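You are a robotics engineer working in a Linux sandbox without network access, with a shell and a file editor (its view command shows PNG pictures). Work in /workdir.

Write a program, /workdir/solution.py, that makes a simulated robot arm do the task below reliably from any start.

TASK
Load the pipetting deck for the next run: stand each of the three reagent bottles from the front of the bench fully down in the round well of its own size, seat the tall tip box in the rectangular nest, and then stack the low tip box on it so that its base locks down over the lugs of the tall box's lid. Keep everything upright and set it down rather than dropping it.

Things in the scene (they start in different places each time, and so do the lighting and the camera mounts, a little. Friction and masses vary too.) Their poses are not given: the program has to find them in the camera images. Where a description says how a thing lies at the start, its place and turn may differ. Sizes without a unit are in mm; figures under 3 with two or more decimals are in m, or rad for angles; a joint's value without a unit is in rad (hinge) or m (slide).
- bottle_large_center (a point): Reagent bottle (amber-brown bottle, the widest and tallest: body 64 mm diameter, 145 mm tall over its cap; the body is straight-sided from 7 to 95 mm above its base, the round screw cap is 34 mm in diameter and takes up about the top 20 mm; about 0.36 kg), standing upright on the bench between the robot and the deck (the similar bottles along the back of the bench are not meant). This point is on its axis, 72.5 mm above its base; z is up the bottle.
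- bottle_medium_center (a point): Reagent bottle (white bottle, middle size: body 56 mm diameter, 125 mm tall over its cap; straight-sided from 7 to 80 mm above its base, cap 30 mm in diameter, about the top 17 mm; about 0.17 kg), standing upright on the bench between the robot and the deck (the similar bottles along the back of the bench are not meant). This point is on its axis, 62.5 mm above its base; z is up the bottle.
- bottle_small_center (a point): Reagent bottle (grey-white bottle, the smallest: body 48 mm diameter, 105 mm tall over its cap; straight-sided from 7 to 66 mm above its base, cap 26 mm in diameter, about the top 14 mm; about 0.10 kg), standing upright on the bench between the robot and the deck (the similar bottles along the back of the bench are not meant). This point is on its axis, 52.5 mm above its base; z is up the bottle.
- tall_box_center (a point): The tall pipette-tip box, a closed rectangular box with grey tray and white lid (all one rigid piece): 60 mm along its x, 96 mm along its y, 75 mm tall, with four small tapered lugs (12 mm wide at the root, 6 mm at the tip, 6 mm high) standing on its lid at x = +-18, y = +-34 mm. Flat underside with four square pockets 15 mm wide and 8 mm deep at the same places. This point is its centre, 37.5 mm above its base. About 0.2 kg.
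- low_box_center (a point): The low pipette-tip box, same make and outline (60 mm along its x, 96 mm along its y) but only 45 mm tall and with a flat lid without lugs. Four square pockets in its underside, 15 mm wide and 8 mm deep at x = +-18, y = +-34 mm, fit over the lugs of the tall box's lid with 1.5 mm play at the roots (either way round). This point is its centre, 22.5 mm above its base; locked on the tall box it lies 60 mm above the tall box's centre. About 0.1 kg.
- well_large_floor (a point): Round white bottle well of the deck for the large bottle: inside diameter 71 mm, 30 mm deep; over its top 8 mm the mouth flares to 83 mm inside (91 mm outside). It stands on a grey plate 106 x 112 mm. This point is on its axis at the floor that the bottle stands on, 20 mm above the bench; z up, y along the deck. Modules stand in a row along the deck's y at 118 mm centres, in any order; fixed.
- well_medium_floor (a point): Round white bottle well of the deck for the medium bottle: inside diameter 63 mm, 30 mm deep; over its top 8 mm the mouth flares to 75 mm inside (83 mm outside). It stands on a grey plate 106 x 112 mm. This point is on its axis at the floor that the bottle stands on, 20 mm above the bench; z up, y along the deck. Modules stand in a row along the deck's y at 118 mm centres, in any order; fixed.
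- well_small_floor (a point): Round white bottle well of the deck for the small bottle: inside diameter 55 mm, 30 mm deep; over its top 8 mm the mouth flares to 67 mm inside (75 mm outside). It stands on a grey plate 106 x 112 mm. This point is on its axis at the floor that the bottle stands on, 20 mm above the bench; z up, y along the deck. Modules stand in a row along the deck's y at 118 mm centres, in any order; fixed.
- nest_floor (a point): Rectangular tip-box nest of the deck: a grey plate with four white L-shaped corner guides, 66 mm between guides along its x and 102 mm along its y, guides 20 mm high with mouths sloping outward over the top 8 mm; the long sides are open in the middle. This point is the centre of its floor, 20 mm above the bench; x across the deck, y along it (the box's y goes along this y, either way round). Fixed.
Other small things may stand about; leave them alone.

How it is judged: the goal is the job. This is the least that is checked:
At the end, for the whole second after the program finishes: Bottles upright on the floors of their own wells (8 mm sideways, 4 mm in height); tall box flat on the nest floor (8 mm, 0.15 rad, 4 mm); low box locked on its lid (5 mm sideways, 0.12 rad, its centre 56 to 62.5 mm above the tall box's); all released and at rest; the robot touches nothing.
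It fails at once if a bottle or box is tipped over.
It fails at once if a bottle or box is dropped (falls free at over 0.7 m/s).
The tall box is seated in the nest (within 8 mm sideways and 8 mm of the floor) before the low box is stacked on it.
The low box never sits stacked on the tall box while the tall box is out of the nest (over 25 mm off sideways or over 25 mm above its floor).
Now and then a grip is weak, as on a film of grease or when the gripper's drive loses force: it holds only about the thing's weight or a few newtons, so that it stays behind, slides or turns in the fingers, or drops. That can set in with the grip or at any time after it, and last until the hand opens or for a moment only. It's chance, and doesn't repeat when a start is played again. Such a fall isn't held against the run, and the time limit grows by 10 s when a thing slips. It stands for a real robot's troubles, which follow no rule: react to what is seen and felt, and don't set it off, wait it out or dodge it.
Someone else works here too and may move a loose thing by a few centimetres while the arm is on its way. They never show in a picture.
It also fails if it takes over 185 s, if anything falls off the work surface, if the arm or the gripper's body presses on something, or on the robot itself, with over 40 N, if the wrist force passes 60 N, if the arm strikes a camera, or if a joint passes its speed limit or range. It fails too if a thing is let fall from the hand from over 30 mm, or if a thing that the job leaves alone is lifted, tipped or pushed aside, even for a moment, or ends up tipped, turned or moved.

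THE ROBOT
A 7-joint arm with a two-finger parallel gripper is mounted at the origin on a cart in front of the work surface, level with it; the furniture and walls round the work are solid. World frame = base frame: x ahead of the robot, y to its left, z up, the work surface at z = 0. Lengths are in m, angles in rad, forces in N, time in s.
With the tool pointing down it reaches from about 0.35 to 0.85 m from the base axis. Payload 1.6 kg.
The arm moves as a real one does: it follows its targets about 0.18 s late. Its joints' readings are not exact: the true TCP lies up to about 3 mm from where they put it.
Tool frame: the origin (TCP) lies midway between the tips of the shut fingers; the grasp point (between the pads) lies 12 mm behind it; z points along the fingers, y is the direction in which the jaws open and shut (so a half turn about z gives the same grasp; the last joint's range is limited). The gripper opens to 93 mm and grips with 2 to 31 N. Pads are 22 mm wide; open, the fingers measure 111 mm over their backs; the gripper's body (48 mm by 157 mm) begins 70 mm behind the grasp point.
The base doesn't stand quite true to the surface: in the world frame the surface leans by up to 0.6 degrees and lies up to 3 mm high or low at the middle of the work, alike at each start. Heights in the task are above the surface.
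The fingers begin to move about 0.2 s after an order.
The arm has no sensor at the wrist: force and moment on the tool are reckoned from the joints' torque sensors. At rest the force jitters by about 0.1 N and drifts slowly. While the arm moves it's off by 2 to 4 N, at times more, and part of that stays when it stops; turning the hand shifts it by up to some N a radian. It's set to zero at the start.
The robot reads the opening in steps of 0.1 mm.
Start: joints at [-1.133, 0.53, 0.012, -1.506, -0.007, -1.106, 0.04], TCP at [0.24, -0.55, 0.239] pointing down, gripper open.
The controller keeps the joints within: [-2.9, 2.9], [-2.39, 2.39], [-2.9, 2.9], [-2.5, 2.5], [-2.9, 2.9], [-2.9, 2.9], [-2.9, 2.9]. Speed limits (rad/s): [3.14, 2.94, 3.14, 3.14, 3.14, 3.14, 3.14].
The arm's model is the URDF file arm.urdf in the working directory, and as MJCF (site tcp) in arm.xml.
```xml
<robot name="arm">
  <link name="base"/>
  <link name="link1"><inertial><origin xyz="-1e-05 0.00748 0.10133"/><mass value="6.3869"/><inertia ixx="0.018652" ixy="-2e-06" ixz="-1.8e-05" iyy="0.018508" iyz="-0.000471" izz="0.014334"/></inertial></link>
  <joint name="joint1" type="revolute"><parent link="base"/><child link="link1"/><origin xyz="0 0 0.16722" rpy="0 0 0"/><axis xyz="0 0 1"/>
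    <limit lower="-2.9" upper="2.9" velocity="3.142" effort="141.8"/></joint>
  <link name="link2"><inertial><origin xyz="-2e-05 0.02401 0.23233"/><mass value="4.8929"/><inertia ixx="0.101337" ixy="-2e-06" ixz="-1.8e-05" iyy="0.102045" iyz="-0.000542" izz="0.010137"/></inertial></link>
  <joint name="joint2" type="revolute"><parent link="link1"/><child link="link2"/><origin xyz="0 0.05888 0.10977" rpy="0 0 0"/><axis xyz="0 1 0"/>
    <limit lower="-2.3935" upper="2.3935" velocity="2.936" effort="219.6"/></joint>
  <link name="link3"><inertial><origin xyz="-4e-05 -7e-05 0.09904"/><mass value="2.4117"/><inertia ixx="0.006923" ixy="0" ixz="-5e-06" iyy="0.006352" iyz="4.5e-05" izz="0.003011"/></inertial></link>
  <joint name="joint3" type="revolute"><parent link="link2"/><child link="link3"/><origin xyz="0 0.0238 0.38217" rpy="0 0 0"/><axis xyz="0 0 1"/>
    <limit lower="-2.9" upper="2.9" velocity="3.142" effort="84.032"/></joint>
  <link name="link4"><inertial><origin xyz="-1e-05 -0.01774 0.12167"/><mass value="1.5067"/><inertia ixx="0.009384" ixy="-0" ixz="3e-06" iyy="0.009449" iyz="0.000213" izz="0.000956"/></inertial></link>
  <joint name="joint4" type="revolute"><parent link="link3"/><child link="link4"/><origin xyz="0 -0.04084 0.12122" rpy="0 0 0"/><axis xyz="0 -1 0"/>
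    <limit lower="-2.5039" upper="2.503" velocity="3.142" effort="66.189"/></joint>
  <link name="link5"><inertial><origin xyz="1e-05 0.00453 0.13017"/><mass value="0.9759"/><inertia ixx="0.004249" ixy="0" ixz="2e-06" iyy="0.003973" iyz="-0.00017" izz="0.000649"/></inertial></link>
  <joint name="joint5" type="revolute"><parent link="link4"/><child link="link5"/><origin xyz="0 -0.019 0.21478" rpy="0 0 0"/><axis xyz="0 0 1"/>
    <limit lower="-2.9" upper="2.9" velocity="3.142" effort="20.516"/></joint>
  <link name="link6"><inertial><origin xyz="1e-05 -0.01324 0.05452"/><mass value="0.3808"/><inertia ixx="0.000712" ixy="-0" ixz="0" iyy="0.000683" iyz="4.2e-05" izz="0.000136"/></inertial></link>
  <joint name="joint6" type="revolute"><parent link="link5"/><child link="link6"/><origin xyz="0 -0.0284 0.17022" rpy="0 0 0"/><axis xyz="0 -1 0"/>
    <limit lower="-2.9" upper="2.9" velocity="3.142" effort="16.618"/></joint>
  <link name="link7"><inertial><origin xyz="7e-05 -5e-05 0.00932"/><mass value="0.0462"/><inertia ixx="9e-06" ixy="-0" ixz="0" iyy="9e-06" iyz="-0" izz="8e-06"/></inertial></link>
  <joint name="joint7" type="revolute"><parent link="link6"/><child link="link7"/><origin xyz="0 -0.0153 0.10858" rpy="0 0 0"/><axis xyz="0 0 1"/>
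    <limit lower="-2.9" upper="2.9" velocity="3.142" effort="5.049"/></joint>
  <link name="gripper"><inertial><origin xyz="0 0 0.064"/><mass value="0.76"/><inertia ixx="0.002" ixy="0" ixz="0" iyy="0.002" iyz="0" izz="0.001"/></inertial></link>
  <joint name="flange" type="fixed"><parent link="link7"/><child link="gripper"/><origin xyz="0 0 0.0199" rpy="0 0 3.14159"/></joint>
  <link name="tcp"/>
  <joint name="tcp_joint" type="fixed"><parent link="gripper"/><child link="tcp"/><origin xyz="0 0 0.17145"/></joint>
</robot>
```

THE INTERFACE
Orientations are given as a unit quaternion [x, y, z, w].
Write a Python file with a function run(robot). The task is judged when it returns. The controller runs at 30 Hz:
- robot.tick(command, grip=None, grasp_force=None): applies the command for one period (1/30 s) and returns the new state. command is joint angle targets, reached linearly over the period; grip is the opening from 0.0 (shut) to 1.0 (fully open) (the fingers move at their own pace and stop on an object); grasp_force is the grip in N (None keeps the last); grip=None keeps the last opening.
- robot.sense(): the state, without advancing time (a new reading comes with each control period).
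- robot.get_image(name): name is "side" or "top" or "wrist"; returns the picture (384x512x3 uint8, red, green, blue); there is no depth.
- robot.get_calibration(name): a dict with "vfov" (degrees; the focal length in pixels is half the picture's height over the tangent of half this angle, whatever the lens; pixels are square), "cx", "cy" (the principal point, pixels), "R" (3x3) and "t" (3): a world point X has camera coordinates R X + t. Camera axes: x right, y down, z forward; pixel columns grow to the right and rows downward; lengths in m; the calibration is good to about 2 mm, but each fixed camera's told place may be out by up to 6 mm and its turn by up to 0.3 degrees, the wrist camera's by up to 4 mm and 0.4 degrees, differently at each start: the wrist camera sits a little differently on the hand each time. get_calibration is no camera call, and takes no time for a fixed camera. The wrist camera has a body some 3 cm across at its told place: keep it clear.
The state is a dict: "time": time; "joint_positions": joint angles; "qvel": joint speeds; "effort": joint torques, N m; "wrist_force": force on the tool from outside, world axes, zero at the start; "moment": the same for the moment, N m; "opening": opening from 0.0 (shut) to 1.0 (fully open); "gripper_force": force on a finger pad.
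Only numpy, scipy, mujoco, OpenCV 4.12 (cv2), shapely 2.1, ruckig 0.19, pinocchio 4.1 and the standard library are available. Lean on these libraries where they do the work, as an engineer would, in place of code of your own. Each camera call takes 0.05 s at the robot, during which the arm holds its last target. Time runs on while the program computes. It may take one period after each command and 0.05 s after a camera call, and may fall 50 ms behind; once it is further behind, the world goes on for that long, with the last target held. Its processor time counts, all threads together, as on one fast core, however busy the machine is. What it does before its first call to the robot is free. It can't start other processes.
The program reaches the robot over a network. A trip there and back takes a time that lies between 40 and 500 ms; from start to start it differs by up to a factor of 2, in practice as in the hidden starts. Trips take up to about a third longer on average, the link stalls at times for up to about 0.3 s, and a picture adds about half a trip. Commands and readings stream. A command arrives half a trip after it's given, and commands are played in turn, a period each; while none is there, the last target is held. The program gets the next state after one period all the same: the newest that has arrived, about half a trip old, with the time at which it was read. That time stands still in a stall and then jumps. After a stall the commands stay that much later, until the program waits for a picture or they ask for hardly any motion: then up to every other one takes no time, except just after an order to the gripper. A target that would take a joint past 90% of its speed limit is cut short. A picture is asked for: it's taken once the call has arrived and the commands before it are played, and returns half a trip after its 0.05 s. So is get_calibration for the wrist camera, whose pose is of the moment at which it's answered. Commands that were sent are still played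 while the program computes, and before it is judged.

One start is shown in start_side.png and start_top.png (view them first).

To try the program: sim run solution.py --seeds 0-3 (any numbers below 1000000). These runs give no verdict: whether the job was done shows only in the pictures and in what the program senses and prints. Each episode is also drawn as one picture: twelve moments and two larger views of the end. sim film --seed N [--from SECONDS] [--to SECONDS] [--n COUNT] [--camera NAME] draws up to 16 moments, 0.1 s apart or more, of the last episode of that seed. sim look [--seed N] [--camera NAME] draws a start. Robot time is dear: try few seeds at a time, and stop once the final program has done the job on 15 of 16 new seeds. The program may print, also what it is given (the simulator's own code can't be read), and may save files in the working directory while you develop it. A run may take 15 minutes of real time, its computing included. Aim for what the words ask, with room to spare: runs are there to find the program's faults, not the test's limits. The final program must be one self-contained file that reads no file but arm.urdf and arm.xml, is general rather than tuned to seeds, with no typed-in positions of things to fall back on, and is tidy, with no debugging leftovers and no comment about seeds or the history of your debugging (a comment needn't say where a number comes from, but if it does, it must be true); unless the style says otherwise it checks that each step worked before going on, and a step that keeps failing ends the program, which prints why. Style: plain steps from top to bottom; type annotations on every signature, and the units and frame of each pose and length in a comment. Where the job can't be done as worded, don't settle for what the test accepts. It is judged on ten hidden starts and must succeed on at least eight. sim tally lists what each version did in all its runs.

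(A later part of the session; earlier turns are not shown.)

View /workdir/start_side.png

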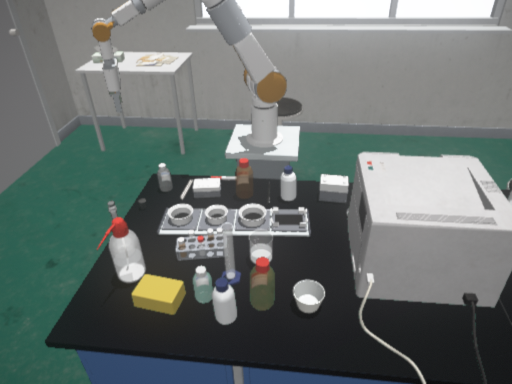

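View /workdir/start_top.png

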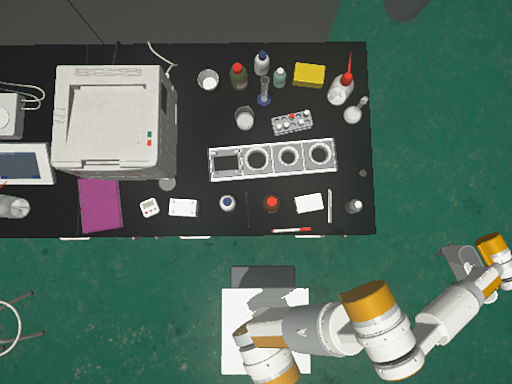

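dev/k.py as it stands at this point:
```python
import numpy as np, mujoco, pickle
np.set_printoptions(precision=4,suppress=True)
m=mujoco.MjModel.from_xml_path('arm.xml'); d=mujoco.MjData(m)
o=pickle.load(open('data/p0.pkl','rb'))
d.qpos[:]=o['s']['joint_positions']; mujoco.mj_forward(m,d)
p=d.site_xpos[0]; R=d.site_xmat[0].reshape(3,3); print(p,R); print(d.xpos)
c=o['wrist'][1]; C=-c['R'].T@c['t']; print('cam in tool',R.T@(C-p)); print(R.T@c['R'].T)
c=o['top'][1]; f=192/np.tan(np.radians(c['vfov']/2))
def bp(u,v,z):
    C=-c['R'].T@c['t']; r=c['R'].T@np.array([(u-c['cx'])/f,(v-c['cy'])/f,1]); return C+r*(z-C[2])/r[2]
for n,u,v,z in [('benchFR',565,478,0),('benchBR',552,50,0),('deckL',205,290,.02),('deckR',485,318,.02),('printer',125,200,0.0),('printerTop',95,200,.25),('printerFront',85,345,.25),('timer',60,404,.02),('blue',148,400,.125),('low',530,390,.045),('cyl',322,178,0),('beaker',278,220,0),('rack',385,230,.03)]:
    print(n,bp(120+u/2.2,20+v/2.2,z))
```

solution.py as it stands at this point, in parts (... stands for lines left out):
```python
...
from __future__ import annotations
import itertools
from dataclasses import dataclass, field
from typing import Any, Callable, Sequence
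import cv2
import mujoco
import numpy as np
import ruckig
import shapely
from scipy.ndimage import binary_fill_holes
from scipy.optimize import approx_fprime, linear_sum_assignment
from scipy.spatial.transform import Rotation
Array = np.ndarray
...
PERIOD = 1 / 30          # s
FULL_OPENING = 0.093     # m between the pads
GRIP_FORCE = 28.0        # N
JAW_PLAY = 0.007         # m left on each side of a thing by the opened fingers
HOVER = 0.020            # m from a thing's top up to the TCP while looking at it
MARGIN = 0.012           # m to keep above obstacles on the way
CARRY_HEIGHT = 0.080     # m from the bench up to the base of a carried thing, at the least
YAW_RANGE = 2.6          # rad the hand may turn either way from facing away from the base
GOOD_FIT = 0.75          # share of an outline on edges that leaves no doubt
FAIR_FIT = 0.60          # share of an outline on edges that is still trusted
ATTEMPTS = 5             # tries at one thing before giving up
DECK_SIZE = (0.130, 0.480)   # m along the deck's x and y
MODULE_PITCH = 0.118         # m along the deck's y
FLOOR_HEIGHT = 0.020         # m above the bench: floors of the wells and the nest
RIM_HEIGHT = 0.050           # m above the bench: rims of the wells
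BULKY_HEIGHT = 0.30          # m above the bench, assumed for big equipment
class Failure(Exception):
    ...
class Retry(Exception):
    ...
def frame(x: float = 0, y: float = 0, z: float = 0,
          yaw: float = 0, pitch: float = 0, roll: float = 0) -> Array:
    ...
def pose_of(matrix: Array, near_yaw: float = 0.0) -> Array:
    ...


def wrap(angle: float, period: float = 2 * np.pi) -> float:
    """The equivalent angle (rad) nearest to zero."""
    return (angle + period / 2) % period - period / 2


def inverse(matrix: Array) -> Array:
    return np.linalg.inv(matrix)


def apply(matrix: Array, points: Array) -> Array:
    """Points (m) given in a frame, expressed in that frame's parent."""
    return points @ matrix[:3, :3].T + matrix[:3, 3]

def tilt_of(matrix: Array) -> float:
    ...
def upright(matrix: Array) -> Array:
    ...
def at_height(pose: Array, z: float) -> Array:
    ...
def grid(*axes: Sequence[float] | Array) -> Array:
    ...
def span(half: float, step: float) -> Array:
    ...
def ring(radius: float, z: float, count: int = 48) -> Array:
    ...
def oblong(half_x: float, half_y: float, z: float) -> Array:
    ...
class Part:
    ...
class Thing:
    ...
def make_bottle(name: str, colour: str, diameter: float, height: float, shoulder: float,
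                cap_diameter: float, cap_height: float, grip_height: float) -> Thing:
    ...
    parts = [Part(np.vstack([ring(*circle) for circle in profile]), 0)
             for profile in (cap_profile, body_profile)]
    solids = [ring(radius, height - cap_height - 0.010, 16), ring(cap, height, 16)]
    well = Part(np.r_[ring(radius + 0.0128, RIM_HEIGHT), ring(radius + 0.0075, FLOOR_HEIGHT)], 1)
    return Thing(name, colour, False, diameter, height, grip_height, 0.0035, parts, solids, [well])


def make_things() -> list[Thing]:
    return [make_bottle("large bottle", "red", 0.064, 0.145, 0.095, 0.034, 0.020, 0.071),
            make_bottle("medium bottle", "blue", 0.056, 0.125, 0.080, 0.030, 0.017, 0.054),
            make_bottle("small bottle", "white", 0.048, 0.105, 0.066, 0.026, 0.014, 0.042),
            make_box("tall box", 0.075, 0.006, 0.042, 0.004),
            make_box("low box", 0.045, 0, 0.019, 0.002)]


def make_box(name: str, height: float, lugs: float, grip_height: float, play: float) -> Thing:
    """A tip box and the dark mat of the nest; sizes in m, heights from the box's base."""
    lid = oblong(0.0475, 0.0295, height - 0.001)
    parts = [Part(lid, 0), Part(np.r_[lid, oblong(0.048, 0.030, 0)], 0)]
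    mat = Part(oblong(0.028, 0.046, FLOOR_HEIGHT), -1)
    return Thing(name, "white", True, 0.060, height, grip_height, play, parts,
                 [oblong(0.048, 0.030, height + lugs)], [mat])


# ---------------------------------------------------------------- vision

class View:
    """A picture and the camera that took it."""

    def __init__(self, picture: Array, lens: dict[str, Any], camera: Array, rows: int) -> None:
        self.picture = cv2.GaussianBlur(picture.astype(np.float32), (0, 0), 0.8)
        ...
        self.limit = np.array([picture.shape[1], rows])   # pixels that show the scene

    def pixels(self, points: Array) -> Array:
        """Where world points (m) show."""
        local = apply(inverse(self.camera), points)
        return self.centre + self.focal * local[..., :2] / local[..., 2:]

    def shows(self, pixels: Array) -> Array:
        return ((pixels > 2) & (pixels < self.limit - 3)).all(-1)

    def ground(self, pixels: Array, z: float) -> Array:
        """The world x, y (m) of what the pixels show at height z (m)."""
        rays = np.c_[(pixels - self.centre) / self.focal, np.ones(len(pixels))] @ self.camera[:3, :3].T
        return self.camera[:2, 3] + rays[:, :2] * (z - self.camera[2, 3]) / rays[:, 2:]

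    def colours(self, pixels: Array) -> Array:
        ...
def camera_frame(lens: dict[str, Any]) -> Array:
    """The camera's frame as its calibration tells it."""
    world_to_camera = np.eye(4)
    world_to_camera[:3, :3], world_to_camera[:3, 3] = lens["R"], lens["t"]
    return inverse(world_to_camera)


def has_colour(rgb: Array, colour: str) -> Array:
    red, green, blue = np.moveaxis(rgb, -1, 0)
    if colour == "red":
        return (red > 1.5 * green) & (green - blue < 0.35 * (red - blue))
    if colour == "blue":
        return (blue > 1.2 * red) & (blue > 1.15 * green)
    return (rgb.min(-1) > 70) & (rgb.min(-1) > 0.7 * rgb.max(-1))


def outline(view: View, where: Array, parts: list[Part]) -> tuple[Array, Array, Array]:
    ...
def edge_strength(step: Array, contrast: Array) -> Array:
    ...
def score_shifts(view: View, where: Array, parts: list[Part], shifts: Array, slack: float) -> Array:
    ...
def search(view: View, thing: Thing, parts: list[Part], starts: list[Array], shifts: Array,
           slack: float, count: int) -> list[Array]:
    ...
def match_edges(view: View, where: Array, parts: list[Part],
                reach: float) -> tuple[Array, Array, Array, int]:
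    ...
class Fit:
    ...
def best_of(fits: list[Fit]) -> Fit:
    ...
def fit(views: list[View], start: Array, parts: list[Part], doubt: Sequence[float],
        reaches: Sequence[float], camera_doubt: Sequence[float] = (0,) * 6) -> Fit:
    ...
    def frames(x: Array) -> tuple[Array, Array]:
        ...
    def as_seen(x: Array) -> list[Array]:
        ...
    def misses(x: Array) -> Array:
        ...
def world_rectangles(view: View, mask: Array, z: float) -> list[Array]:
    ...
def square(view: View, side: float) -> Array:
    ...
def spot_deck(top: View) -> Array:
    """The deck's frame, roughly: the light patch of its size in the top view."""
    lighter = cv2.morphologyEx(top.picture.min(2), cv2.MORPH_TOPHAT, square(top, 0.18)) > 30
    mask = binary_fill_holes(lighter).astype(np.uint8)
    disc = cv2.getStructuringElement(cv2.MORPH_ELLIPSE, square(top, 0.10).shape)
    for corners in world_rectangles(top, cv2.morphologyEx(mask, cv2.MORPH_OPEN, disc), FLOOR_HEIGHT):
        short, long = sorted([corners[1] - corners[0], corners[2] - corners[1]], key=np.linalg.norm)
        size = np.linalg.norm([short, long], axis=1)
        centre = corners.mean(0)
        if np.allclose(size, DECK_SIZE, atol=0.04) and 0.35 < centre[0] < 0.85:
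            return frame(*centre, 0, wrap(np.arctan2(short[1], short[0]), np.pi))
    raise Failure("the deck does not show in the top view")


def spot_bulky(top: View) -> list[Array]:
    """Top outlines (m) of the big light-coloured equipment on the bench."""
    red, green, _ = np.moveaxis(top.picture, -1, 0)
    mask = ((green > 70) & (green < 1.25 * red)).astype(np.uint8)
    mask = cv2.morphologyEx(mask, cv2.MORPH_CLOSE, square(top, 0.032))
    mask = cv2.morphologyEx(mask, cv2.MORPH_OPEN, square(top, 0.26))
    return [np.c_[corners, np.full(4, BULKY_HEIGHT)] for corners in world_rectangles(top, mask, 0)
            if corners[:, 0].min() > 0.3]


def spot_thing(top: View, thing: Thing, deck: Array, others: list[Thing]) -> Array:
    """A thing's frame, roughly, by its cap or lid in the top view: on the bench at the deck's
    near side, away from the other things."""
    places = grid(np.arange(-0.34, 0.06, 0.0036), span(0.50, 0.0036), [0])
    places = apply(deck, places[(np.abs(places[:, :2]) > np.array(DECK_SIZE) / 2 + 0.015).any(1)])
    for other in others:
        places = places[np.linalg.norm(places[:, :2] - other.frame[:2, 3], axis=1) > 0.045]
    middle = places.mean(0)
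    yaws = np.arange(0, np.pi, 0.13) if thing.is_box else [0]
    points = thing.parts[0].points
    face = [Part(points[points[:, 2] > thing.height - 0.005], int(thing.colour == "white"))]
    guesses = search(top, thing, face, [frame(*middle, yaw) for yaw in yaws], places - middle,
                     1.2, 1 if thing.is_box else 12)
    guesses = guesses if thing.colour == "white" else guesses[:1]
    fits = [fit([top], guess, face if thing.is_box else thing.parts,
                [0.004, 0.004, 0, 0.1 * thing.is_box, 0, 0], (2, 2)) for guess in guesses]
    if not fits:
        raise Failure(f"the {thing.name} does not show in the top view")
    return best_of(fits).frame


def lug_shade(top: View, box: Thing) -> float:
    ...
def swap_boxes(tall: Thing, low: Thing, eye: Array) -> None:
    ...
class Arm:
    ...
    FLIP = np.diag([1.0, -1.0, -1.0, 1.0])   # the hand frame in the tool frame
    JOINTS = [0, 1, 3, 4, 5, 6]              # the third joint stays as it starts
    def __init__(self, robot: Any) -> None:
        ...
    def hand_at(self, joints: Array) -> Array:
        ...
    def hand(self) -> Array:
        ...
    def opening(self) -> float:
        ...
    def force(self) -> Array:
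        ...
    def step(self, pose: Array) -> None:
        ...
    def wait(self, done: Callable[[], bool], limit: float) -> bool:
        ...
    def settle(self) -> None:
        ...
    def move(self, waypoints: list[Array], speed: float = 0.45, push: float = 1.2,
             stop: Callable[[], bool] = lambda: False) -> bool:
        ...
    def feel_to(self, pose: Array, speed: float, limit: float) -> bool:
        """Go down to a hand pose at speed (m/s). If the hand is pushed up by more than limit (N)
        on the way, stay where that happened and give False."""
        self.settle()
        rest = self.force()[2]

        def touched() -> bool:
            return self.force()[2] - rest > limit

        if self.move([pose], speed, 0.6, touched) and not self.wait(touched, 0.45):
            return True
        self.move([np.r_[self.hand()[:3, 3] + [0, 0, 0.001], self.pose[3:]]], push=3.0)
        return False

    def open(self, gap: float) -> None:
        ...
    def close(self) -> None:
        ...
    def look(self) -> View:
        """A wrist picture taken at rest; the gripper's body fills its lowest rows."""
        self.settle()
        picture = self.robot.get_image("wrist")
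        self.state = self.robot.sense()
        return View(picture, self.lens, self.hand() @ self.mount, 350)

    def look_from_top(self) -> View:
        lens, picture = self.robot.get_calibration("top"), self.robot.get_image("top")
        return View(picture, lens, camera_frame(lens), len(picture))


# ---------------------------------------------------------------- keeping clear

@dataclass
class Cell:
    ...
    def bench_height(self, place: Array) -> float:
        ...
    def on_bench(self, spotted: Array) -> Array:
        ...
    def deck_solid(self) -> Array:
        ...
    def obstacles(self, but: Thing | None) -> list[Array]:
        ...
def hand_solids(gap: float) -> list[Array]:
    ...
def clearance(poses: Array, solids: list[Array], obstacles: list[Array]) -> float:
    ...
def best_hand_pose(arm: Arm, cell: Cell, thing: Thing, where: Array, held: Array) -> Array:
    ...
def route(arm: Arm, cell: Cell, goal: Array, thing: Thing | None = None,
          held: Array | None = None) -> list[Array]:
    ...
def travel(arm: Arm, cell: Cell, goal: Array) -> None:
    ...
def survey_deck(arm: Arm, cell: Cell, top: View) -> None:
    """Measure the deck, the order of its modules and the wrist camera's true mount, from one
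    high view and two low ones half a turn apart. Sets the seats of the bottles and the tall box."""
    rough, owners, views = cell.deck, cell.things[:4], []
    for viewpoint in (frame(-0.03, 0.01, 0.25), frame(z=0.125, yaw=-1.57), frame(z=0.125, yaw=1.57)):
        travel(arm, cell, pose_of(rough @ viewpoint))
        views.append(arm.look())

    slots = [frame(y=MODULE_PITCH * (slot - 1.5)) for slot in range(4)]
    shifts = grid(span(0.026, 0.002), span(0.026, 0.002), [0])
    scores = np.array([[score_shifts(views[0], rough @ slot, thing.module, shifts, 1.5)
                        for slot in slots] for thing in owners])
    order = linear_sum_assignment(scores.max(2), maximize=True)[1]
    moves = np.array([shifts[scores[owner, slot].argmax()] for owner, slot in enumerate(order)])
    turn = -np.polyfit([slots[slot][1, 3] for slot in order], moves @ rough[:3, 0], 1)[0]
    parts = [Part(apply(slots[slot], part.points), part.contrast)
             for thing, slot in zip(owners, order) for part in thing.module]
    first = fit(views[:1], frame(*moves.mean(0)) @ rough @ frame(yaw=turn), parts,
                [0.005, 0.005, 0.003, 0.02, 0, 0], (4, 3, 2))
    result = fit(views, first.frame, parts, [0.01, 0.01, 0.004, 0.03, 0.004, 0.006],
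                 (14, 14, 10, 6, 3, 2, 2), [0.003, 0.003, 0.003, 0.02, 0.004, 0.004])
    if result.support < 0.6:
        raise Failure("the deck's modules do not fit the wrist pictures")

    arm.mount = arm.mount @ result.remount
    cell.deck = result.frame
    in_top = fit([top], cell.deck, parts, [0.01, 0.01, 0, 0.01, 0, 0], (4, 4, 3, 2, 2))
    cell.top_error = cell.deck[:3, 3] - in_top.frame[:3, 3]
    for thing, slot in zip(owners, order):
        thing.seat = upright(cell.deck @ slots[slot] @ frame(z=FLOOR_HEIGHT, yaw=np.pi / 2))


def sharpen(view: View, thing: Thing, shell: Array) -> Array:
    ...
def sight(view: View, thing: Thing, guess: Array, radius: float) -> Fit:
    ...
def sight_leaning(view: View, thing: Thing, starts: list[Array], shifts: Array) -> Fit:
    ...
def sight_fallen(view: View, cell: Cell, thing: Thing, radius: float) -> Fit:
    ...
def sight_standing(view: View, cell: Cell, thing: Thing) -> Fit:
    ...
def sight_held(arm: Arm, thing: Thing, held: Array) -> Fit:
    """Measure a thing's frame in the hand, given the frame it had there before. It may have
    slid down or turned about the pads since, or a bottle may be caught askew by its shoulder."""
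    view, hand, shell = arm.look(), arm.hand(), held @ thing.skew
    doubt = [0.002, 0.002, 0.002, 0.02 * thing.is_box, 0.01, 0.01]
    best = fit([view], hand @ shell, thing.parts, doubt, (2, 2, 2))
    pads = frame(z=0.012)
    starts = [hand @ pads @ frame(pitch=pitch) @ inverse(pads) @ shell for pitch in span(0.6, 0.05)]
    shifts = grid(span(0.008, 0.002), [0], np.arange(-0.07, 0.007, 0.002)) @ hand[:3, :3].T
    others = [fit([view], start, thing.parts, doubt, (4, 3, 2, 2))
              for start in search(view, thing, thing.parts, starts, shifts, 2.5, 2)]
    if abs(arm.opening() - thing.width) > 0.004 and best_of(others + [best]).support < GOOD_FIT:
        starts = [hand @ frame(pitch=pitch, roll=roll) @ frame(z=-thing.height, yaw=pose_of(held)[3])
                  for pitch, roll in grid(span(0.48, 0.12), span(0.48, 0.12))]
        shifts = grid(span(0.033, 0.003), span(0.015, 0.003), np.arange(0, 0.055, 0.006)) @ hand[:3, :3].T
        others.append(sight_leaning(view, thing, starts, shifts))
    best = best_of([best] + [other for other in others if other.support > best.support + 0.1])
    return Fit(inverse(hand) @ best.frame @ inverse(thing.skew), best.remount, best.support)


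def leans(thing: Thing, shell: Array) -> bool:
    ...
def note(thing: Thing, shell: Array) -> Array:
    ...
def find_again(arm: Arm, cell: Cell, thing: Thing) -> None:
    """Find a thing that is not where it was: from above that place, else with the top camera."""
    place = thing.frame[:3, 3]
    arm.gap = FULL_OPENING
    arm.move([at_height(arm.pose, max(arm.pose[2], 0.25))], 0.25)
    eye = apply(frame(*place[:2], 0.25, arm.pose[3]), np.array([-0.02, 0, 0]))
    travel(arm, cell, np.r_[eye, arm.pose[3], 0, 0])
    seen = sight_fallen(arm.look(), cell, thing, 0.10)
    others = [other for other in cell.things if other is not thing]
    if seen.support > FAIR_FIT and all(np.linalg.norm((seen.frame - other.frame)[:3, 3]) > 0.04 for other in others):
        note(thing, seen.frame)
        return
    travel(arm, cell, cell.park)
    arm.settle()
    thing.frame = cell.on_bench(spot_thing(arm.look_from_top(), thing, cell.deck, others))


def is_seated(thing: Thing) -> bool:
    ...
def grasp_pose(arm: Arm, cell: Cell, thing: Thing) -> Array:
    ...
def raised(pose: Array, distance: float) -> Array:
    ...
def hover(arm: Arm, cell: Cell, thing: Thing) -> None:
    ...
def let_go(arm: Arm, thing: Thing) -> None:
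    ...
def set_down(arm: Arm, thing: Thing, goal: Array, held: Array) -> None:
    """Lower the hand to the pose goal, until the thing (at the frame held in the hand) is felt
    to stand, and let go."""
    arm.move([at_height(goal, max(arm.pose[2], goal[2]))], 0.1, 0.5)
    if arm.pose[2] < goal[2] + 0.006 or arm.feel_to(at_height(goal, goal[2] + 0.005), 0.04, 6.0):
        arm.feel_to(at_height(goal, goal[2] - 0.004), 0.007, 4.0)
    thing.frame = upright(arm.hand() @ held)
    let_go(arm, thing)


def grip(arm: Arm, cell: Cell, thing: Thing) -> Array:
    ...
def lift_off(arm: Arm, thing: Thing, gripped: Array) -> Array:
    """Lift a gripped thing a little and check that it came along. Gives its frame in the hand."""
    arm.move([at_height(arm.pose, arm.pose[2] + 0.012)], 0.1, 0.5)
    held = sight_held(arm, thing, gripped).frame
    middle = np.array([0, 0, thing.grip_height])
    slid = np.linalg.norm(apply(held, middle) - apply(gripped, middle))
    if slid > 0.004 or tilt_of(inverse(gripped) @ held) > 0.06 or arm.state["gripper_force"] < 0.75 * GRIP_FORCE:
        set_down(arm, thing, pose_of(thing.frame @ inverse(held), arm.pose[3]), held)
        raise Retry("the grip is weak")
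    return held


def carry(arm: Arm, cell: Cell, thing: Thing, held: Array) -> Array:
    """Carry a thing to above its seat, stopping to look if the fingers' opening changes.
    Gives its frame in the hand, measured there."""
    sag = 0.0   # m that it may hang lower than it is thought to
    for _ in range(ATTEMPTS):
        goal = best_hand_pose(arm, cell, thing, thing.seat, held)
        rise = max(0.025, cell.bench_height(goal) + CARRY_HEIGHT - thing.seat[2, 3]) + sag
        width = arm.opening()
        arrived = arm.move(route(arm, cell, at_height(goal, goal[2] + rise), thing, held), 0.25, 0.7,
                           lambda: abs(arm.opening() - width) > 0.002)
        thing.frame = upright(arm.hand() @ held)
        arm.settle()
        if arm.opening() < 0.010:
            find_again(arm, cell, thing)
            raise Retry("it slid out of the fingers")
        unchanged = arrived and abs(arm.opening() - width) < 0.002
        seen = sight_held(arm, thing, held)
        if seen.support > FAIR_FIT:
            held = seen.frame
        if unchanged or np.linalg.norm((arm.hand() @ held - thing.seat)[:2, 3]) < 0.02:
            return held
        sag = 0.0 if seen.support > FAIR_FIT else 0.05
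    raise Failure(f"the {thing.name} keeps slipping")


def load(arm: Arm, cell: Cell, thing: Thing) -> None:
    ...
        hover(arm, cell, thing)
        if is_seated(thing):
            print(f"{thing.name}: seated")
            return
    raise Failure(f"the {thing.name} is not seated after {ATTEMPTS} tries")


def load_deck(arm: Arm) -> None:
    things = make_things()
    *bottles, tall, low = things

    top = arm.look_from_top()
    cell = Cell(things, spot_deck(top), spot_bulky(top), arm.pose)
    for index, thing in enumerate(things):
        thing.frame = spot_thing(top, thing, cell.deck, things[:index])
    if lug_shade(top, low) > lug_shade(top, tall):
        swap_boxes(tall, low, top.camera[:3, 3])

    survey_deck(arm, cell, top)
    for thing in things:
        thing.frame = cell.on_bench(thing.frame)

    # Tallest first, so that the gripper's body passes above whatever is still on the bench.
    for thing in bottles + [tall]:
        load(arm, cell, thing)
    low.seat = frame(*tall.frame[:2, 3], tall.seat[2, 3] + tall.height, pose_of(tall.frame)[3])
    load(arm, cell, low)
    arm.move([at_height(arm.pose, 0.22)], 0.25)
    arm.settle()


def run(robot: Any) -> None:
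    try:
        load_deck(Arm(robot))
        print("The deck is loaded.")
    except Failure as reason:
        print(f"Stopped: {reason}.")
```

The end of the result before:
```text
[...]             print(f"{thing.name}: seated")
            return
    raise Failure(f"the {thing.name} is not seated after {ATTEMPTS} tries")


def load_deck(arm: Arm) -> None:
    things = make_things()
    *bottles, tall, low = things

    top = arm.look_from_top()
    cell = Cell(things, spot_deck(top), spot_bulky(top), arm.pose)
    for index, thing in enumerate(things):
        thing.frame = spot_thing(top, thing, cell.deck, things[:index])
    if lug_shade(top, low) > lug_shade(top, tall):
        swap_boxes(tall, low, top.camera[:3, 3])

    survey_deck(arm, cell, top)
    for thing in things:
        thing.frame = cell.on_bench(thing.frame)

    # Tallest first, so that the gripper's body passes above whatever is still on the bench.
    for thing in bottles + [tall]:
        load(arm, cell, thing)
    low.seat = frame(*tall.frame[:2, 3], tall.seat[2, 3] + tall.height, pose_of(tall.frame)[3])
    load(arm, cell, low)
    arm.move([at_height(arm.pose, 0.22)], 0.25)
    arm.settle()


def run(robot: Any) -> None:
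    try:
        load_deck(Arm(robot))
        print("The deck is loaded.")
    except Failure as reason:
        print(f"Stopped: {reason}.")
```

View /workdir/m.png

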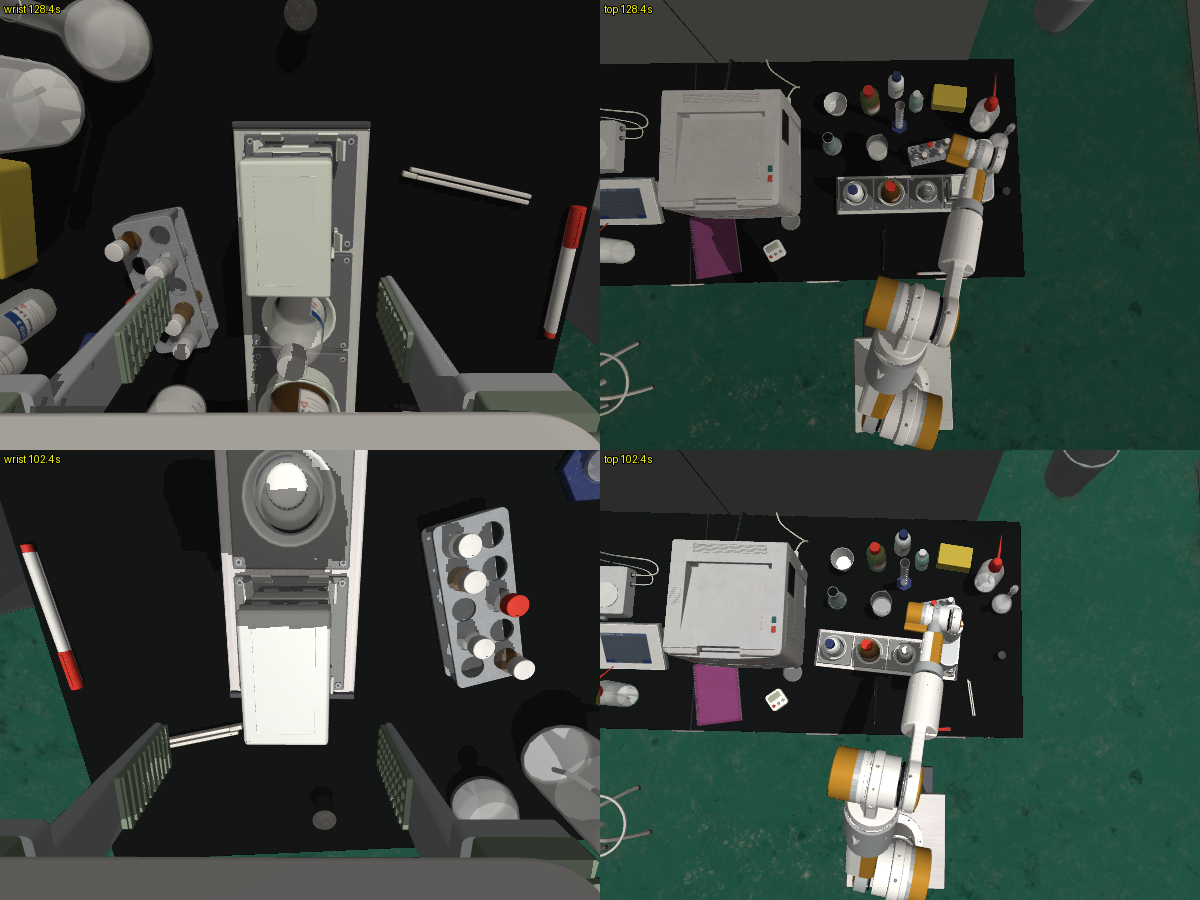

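```bash
cd /workdir; python - <<'E'
s=open('solution.py').read()
s=s.replace('''        """Go down to a hand pose at speed (m/s). If the hand is pushed up by more than limit (N)
        on the way, stay where that happened and give False."""
        self.settle()
        rest = self.force()[2]

        def touched() -> bool:
            return self.force()[2] - rest > limit
''','''        """Go down to a hand pose at speed (m/s). If the hand is pushed up by more than limit (N)
        on the way, or shut fingers lose their hold, stay where that happened and give False."""
        self.settle()
        rest, width = self.force()[2], self.opening()

        def touched() -> bool:
            return self.force()[2] - rest > limit or (self.gap == 0 and width - self.opening() > 0.002)
''')
s=s.replace("goal[2] + 0.005), 0.04, 6.0)","goal[2] + 0.005), 0.02, 6.0)")
s=s.replace('''    thing.frame = upright(arm.hand() @ held)
    let_go(arm, thing)
''','''    thing.frame = upright(arm.hand() @ held)
    let_go(arm, thing)
''')
s=s.replace('''    guesses = search(top, thing, face, [frame(*middle, yaw) for yaw in yaws], places - middle,
                     1.2, 1 if thing.is_box else 12)
    guesses = guesses if thing.colour == "white" else guesses[:1]
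''','''    # A white cap has many look-alikes, which only the bottle's body tells apart.
    count = 12 if thing.colour == "white" and not thing.is_box else 1
    guesses = search(top, thing, face, [frame(*middle, yaw) for yaw in yaws], places - middle, 1.2, count)
''')
s=s.replace('''    """The deck's frame, roughly: the light patch of its size in the top view."""''','''    """The deck's frame, roughly: the light patch of its size within the arm's reach."""''')
s=s.replace('''of the big light-coloured equipment on the bench."""''','''of the big light-coloured equipment ahead of the robot's cart."""''')
s=s.replace('''def inverse(matrix: Array) -> Array:
''','''def inverse(matrix: Array) -> Array:
    """The parent's frame as seen from a frame."""
''')
s=s.replace('''def make_things() -> list[Thing]:
''','''def make_things() -> list[Thing]:
    """The five things, tallest first; sizes in m."""
''')
a=s.index("def make_things"); b=s.index("def make_box("); c=s.index("# ---------------------------------------------------------------- vision")
s=s[:a]+s[b:c]+s[a:b]+s[c:]
s=s.replace('''    def shows(self, pixels: Array) -> Array:
''','''    def shows(self, pixels: Array) -> Array:
        """Which pixel places lie in the part of the picture that shows the scene."""
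''')
s=s.replace('''def has_colour(rgb: Array, colour: str) -> Array:
''','''def has_colour(rgb: Array, colour: str) -> Array:
    """Which samples are red, blue or white, whether lit or in shadow."""
''')
s=s.replace('''    def look_from_top(self) -> View:
''','''    def look_from_top(self) -> View:
        """A picture from the fixed top camera."""
''')
s=s.replace('''def load_deck(arm: Arm) -> None:
''','''def load_deck(arm: Arm) -> None:
    """The whole job, step by step."""
''')
s=s.replace('''def run(robot: Any) -> None:
''','''def run(robot: Any) -> None:
    """Do the job, or print why it had to stop."""
''')
s=s.replace('''    if seen.support > FAIR_FIT and all(np.linalg.norm((seen.frame - other.frame)[:3, 3]) > 0.04 for other in others):
''','''    apart = min(np.linalg.norm((seen.frame - other.frame)[:3, 3]) for other in others)   # m
    if seen.support > FAIR_FIT and apart > 0.04:
''')
s=s.replace('''    slid = np.linalg.norm(apply(held, middle) - apply(gripped, middle))
    if slid > 0.004 or tilt_of(inverse(gripped) @ held) > 0.06 or arm''','''    slid = np.linalg.norm(apply(held, middle) - apply(gripped, middle))   # m
    turned = tilt_of(inverse(gripped) @ held)                             # rad
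    if slid > 0.004 or turned > 0.06 or arm''')
s=s.replace("    middle = np.array([0, 0, thing.grip_height])\n","    middle = np.array([0, 0, thing.grip_height])   # m, own frame: the point between the fingertips\n")
s=s.replace("    pads = frame(z=0.012)\n","    pads = frame(z=0.012)   # the middle of the pads, hand frame\n")
s=s.replace("    places = grid(np.arange(-0.34, 0.06, 0.0036), span(0.50, 0.0036), [0])\n","    places = grid(np.arange(-0.34, 0.06, 0.0036), span(0.50, 0.0036), [0])   # m, deck frame\n")
s=s.replace("    for viewpoint in (","    # Hand frames, given in the deck frame.\n    for viewpoint in (")
s=s.replace("        rise = max(0.025, cell.bench_height(goal) + CARRY_HEIGHT - thing.seat[2, 3]) + sag\n","        rise = max(0.025, cell.bench_height(goal) + CARRY_HEIGHT - thing.seat[2, 3]) + sag   # m\n")
open('solution.py','w').write(s)
E
(for s in $(seq 200 319); do p=$(sim look --seed $s --camera top | sed 's/picture: //'); mv $p looks/big_$s.png; done)
cat > dev/bulk.py <<'E'
import sys,pickle,glob; sys.path.insert(0,'.')
from solution import *
import solution as S
cal=pickle.load(open('data/p0.pkl','rb'))['top'][1]
sup=[]; bo=S.best_of
def b(f): r=bo(f); sup.append(r.support); return r
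S.best_of=b
R=[]
for f in sorted(glob.glob('looks/big_*.png')):
    im=cv2.imread(f); top=View(im[...,::-1],cal,camera_frame(cal),384); T=make_things(); sup.clear()
    z=1.7; big=cv2.resize(im,None,fx=z,fy=z,interpolation=cv2.INTER_CUBIC)
    def poly(p,c): cv2.polylines(big,[((top.pixels(p)+.5)*z).astype(np.int32)],True,c,1)
    try:
        d=spot_deck(top); poly(apply(d,oblong(.065,.24,.02)),(0,255,0)); B=spot_bulky(top)
        for x in B: poly(x*[1,1,0],(0,0,255))
        for i,th in enumerate(T): th.frame=spot_thing(top,th,d,T[:i])
        for th in T:
            p=apply(th.frame,th.solids[-1]); poly(p,(0,255,255)); cv2.putText(big,th.name[0].upper()+th.name[-1],tuple(((top.pixels(p).mean(0))*z+[12,-12]).astype(int)),0,.5,(255,0,255),2)
        near=[x for x in B if x[:,0].min()<.9]; my=min([x[:,1].min() for x in near]+[9])
        score=min(sup)-(1 if not .24<my<.42 else 0); R.append((score,f,big[160:425,187:680],list(np.round(sup,2)),round(my,2)))
    except Failure as e: print(f,e); R.append((-2,f,big[160:425,187:680],0,0))
R.sort(key=lambda r:r[0]); [print(r[1],[float(x) for x in r[3]] if r[3] else 0,r[4]) for r in R[:16]]
cv2.imwrite('m.png',np.vstack([np.hstack([r[2] for r in R[i:i+4]]) for i in range(0,16,4)]))
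E
OMP_NUM_THREADS=1 python dev/bulk.py
```

View /workdir/m.png

```text
looks/big_274.png [0.78, 0.88, 0.78, 1.0, 1.0] 0.18
looks/big_296.png [0.88, 1.0, 0.93, 1.0, 1.0] -0.28
looks/big_217.png [0.55, 0.79, 0.81, 1.0, 1.0] 0.37
looks/big_280.png [0.91, 0.79, 0.75, 1.0, 0.57] 0.37
looks/big_287.png [0.84, 0.61, 0.82, 1.0, 1.0] 0.35
looks/big_267.png [0.94, 1.0, 0.82, 1.0, 0.62] 0.34
looks/big_310.png [0.83, 0.82, 0.64, 1.0, 0.62] 0.36
looks/big_266.png [0.81, 0.62, 0.96, 1.0, 1.0] 0.35
looks/big_214.png [0.63, 0.84, 0.71, 1.0, 1.0] 0.34
looks/big_307.png [0.81, 0.64, 0.75, 1.0, 1.0] 0.36
looks/big_285.png [0.8, 1.0, 0.89, 1.0, 0.65] 0.33
looks/big_219.png [0.66, 0.81, 0.86, 1.0, 1.0] 0.36
looks/big_262.png [0.66, 0.86, 0.86, 1.0, 1.0] 0.37
looks/big_305.png [0.83, 0.76, 0.66, 1.0, 1.0] 0.37
looks/big_212.png [0.66, 0.88, 0.72, 1.0, 1.0] 0.32
looks/big_225.png [0.66, 0.82, 0.81, 1.0, 1.0] 0.35
```

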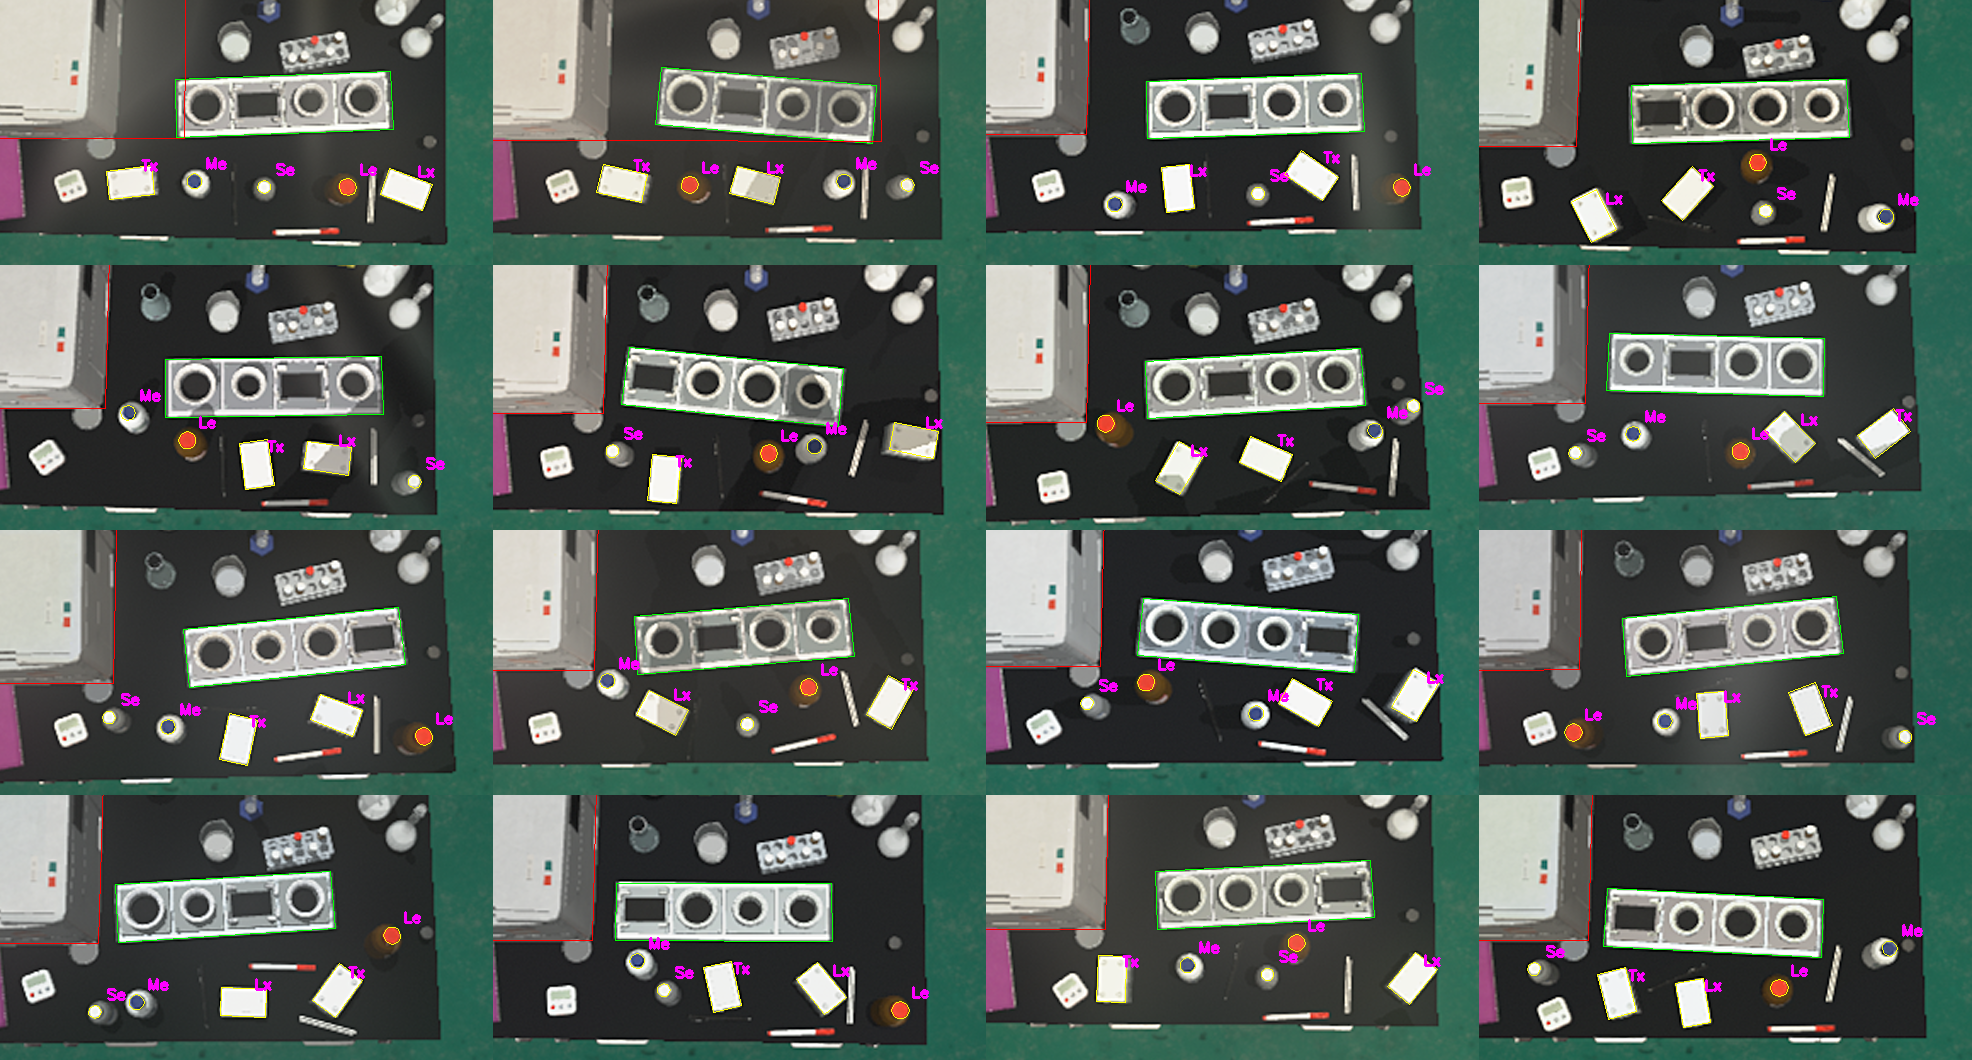

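```bash
cd /workdir; python - <<'E'
s=open('solution.py').read()
a=s.index("def spot_bulky"); b=s.index("def spot_thing")
s=s[:a]+'''def spot_bulky(top: View) -> list[Array]:
    """Top outlines (m) of the big light-coloured equipment ahead of the robot's cart. It stands
    both within its whole silhouette, which glare may enlarge, and about under its bright top."""
    red, green, _ = np.moveaxis(top.picture, -1, 0)

    def patches(level: float, z: float) -> list[shapely.Polygon]:
        """Footprints of the big patches brighter than level, taken to lie at height z (m)."""
        mask = ((green > level) & (green < 1.25 * red)).astype(np.uint8)
        mask = cv2.morphologyEx(mask, cv2.MORPH_CLOSE, square(top, 0.032))
        mask = cv2.morphologyEx(mask, cv2.MORPH_OPEN, square(top, 0.26))
        return [shapely.Polygon(corners) for corners in world_rectangles(top, mask, z)]

    footprints = [whole.intersection(face.buffer(0.015, join_style="mitre"))
                  for whole in patches(70, 0) for face in patches(140, BULKY_HEIGHT)]
    return [np.insert(shapely.get_coordinates(footprint), 2, BULKY_HEIGHT, axis=1)
            for footprint in footprints if footprint.area > 0 and footprint.bounds[0] > 0.3]


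'''+s[b:]
open('solution.py','w').write(s)
s=open('dev/bulk.py').read()
s=s.replace("score=min(sup)-(1 if not .24<my<.42 else 0)","score=-abs(my-.345)")
open('dev/bulk.py','w').write(s)
E
OMP_NUM_THREADS=1 python dev/bulk.py
```

View /workdir/m.png

```text
looks/big_274.png [0.78, 0.88, 0.78, 1.0, 1.0] 0.29
looks/big_296.png [0.88, 1.0, 0.93, 1.0, 1.0] 0.31
looks/big_317.png [0.69, 0.91, 0.89, 1.0, 1.0] 0.37
looks/big_238.png [0.9, 0.84, 0.72, 1.0, 0.67] 0.37
looks/big_256.png [0.93, 1.0, 0.96, 1.0, 0.81] 0.37
looks/big_280.png [0.91, 0.79, 0.75, 1.0, 0.57] 0.37
looks/big_210.png [0.9, 0.93, 0.83, 1.0, 0.9] 0.37
looks/big_288.png [1.0, 0.84, 0.79, 1.0, 1.0] 0.37
looks/big_262.png [0.66, 0.86, 0.86, 1.0, 1.0] 0.37
looks/big_304.png [0.86, 1.0, 0.71, 1.0, 1.0] 0.37
looks/big_202.png [0.91, 0.97, 0.79, 1.0, 1.0] 0.37
looks/big_237.png [0.84, 0.82, 0.78, 1.0, 0.67] 0.37
looks/big_269.png [0.79, 0.84, 0.83, 1.0, 1.0] 0.37
looks/big_305.png [0.83, 0.76, 0.66, 1.0, 1.0] 0.37
looks/big_294.png [0.78, 0.88, 0.81, 1.0, 1.0] 0.37
looks/big_227.png [0.77, 1.0, 0.96, 1.0, 1.0] 0.37
```

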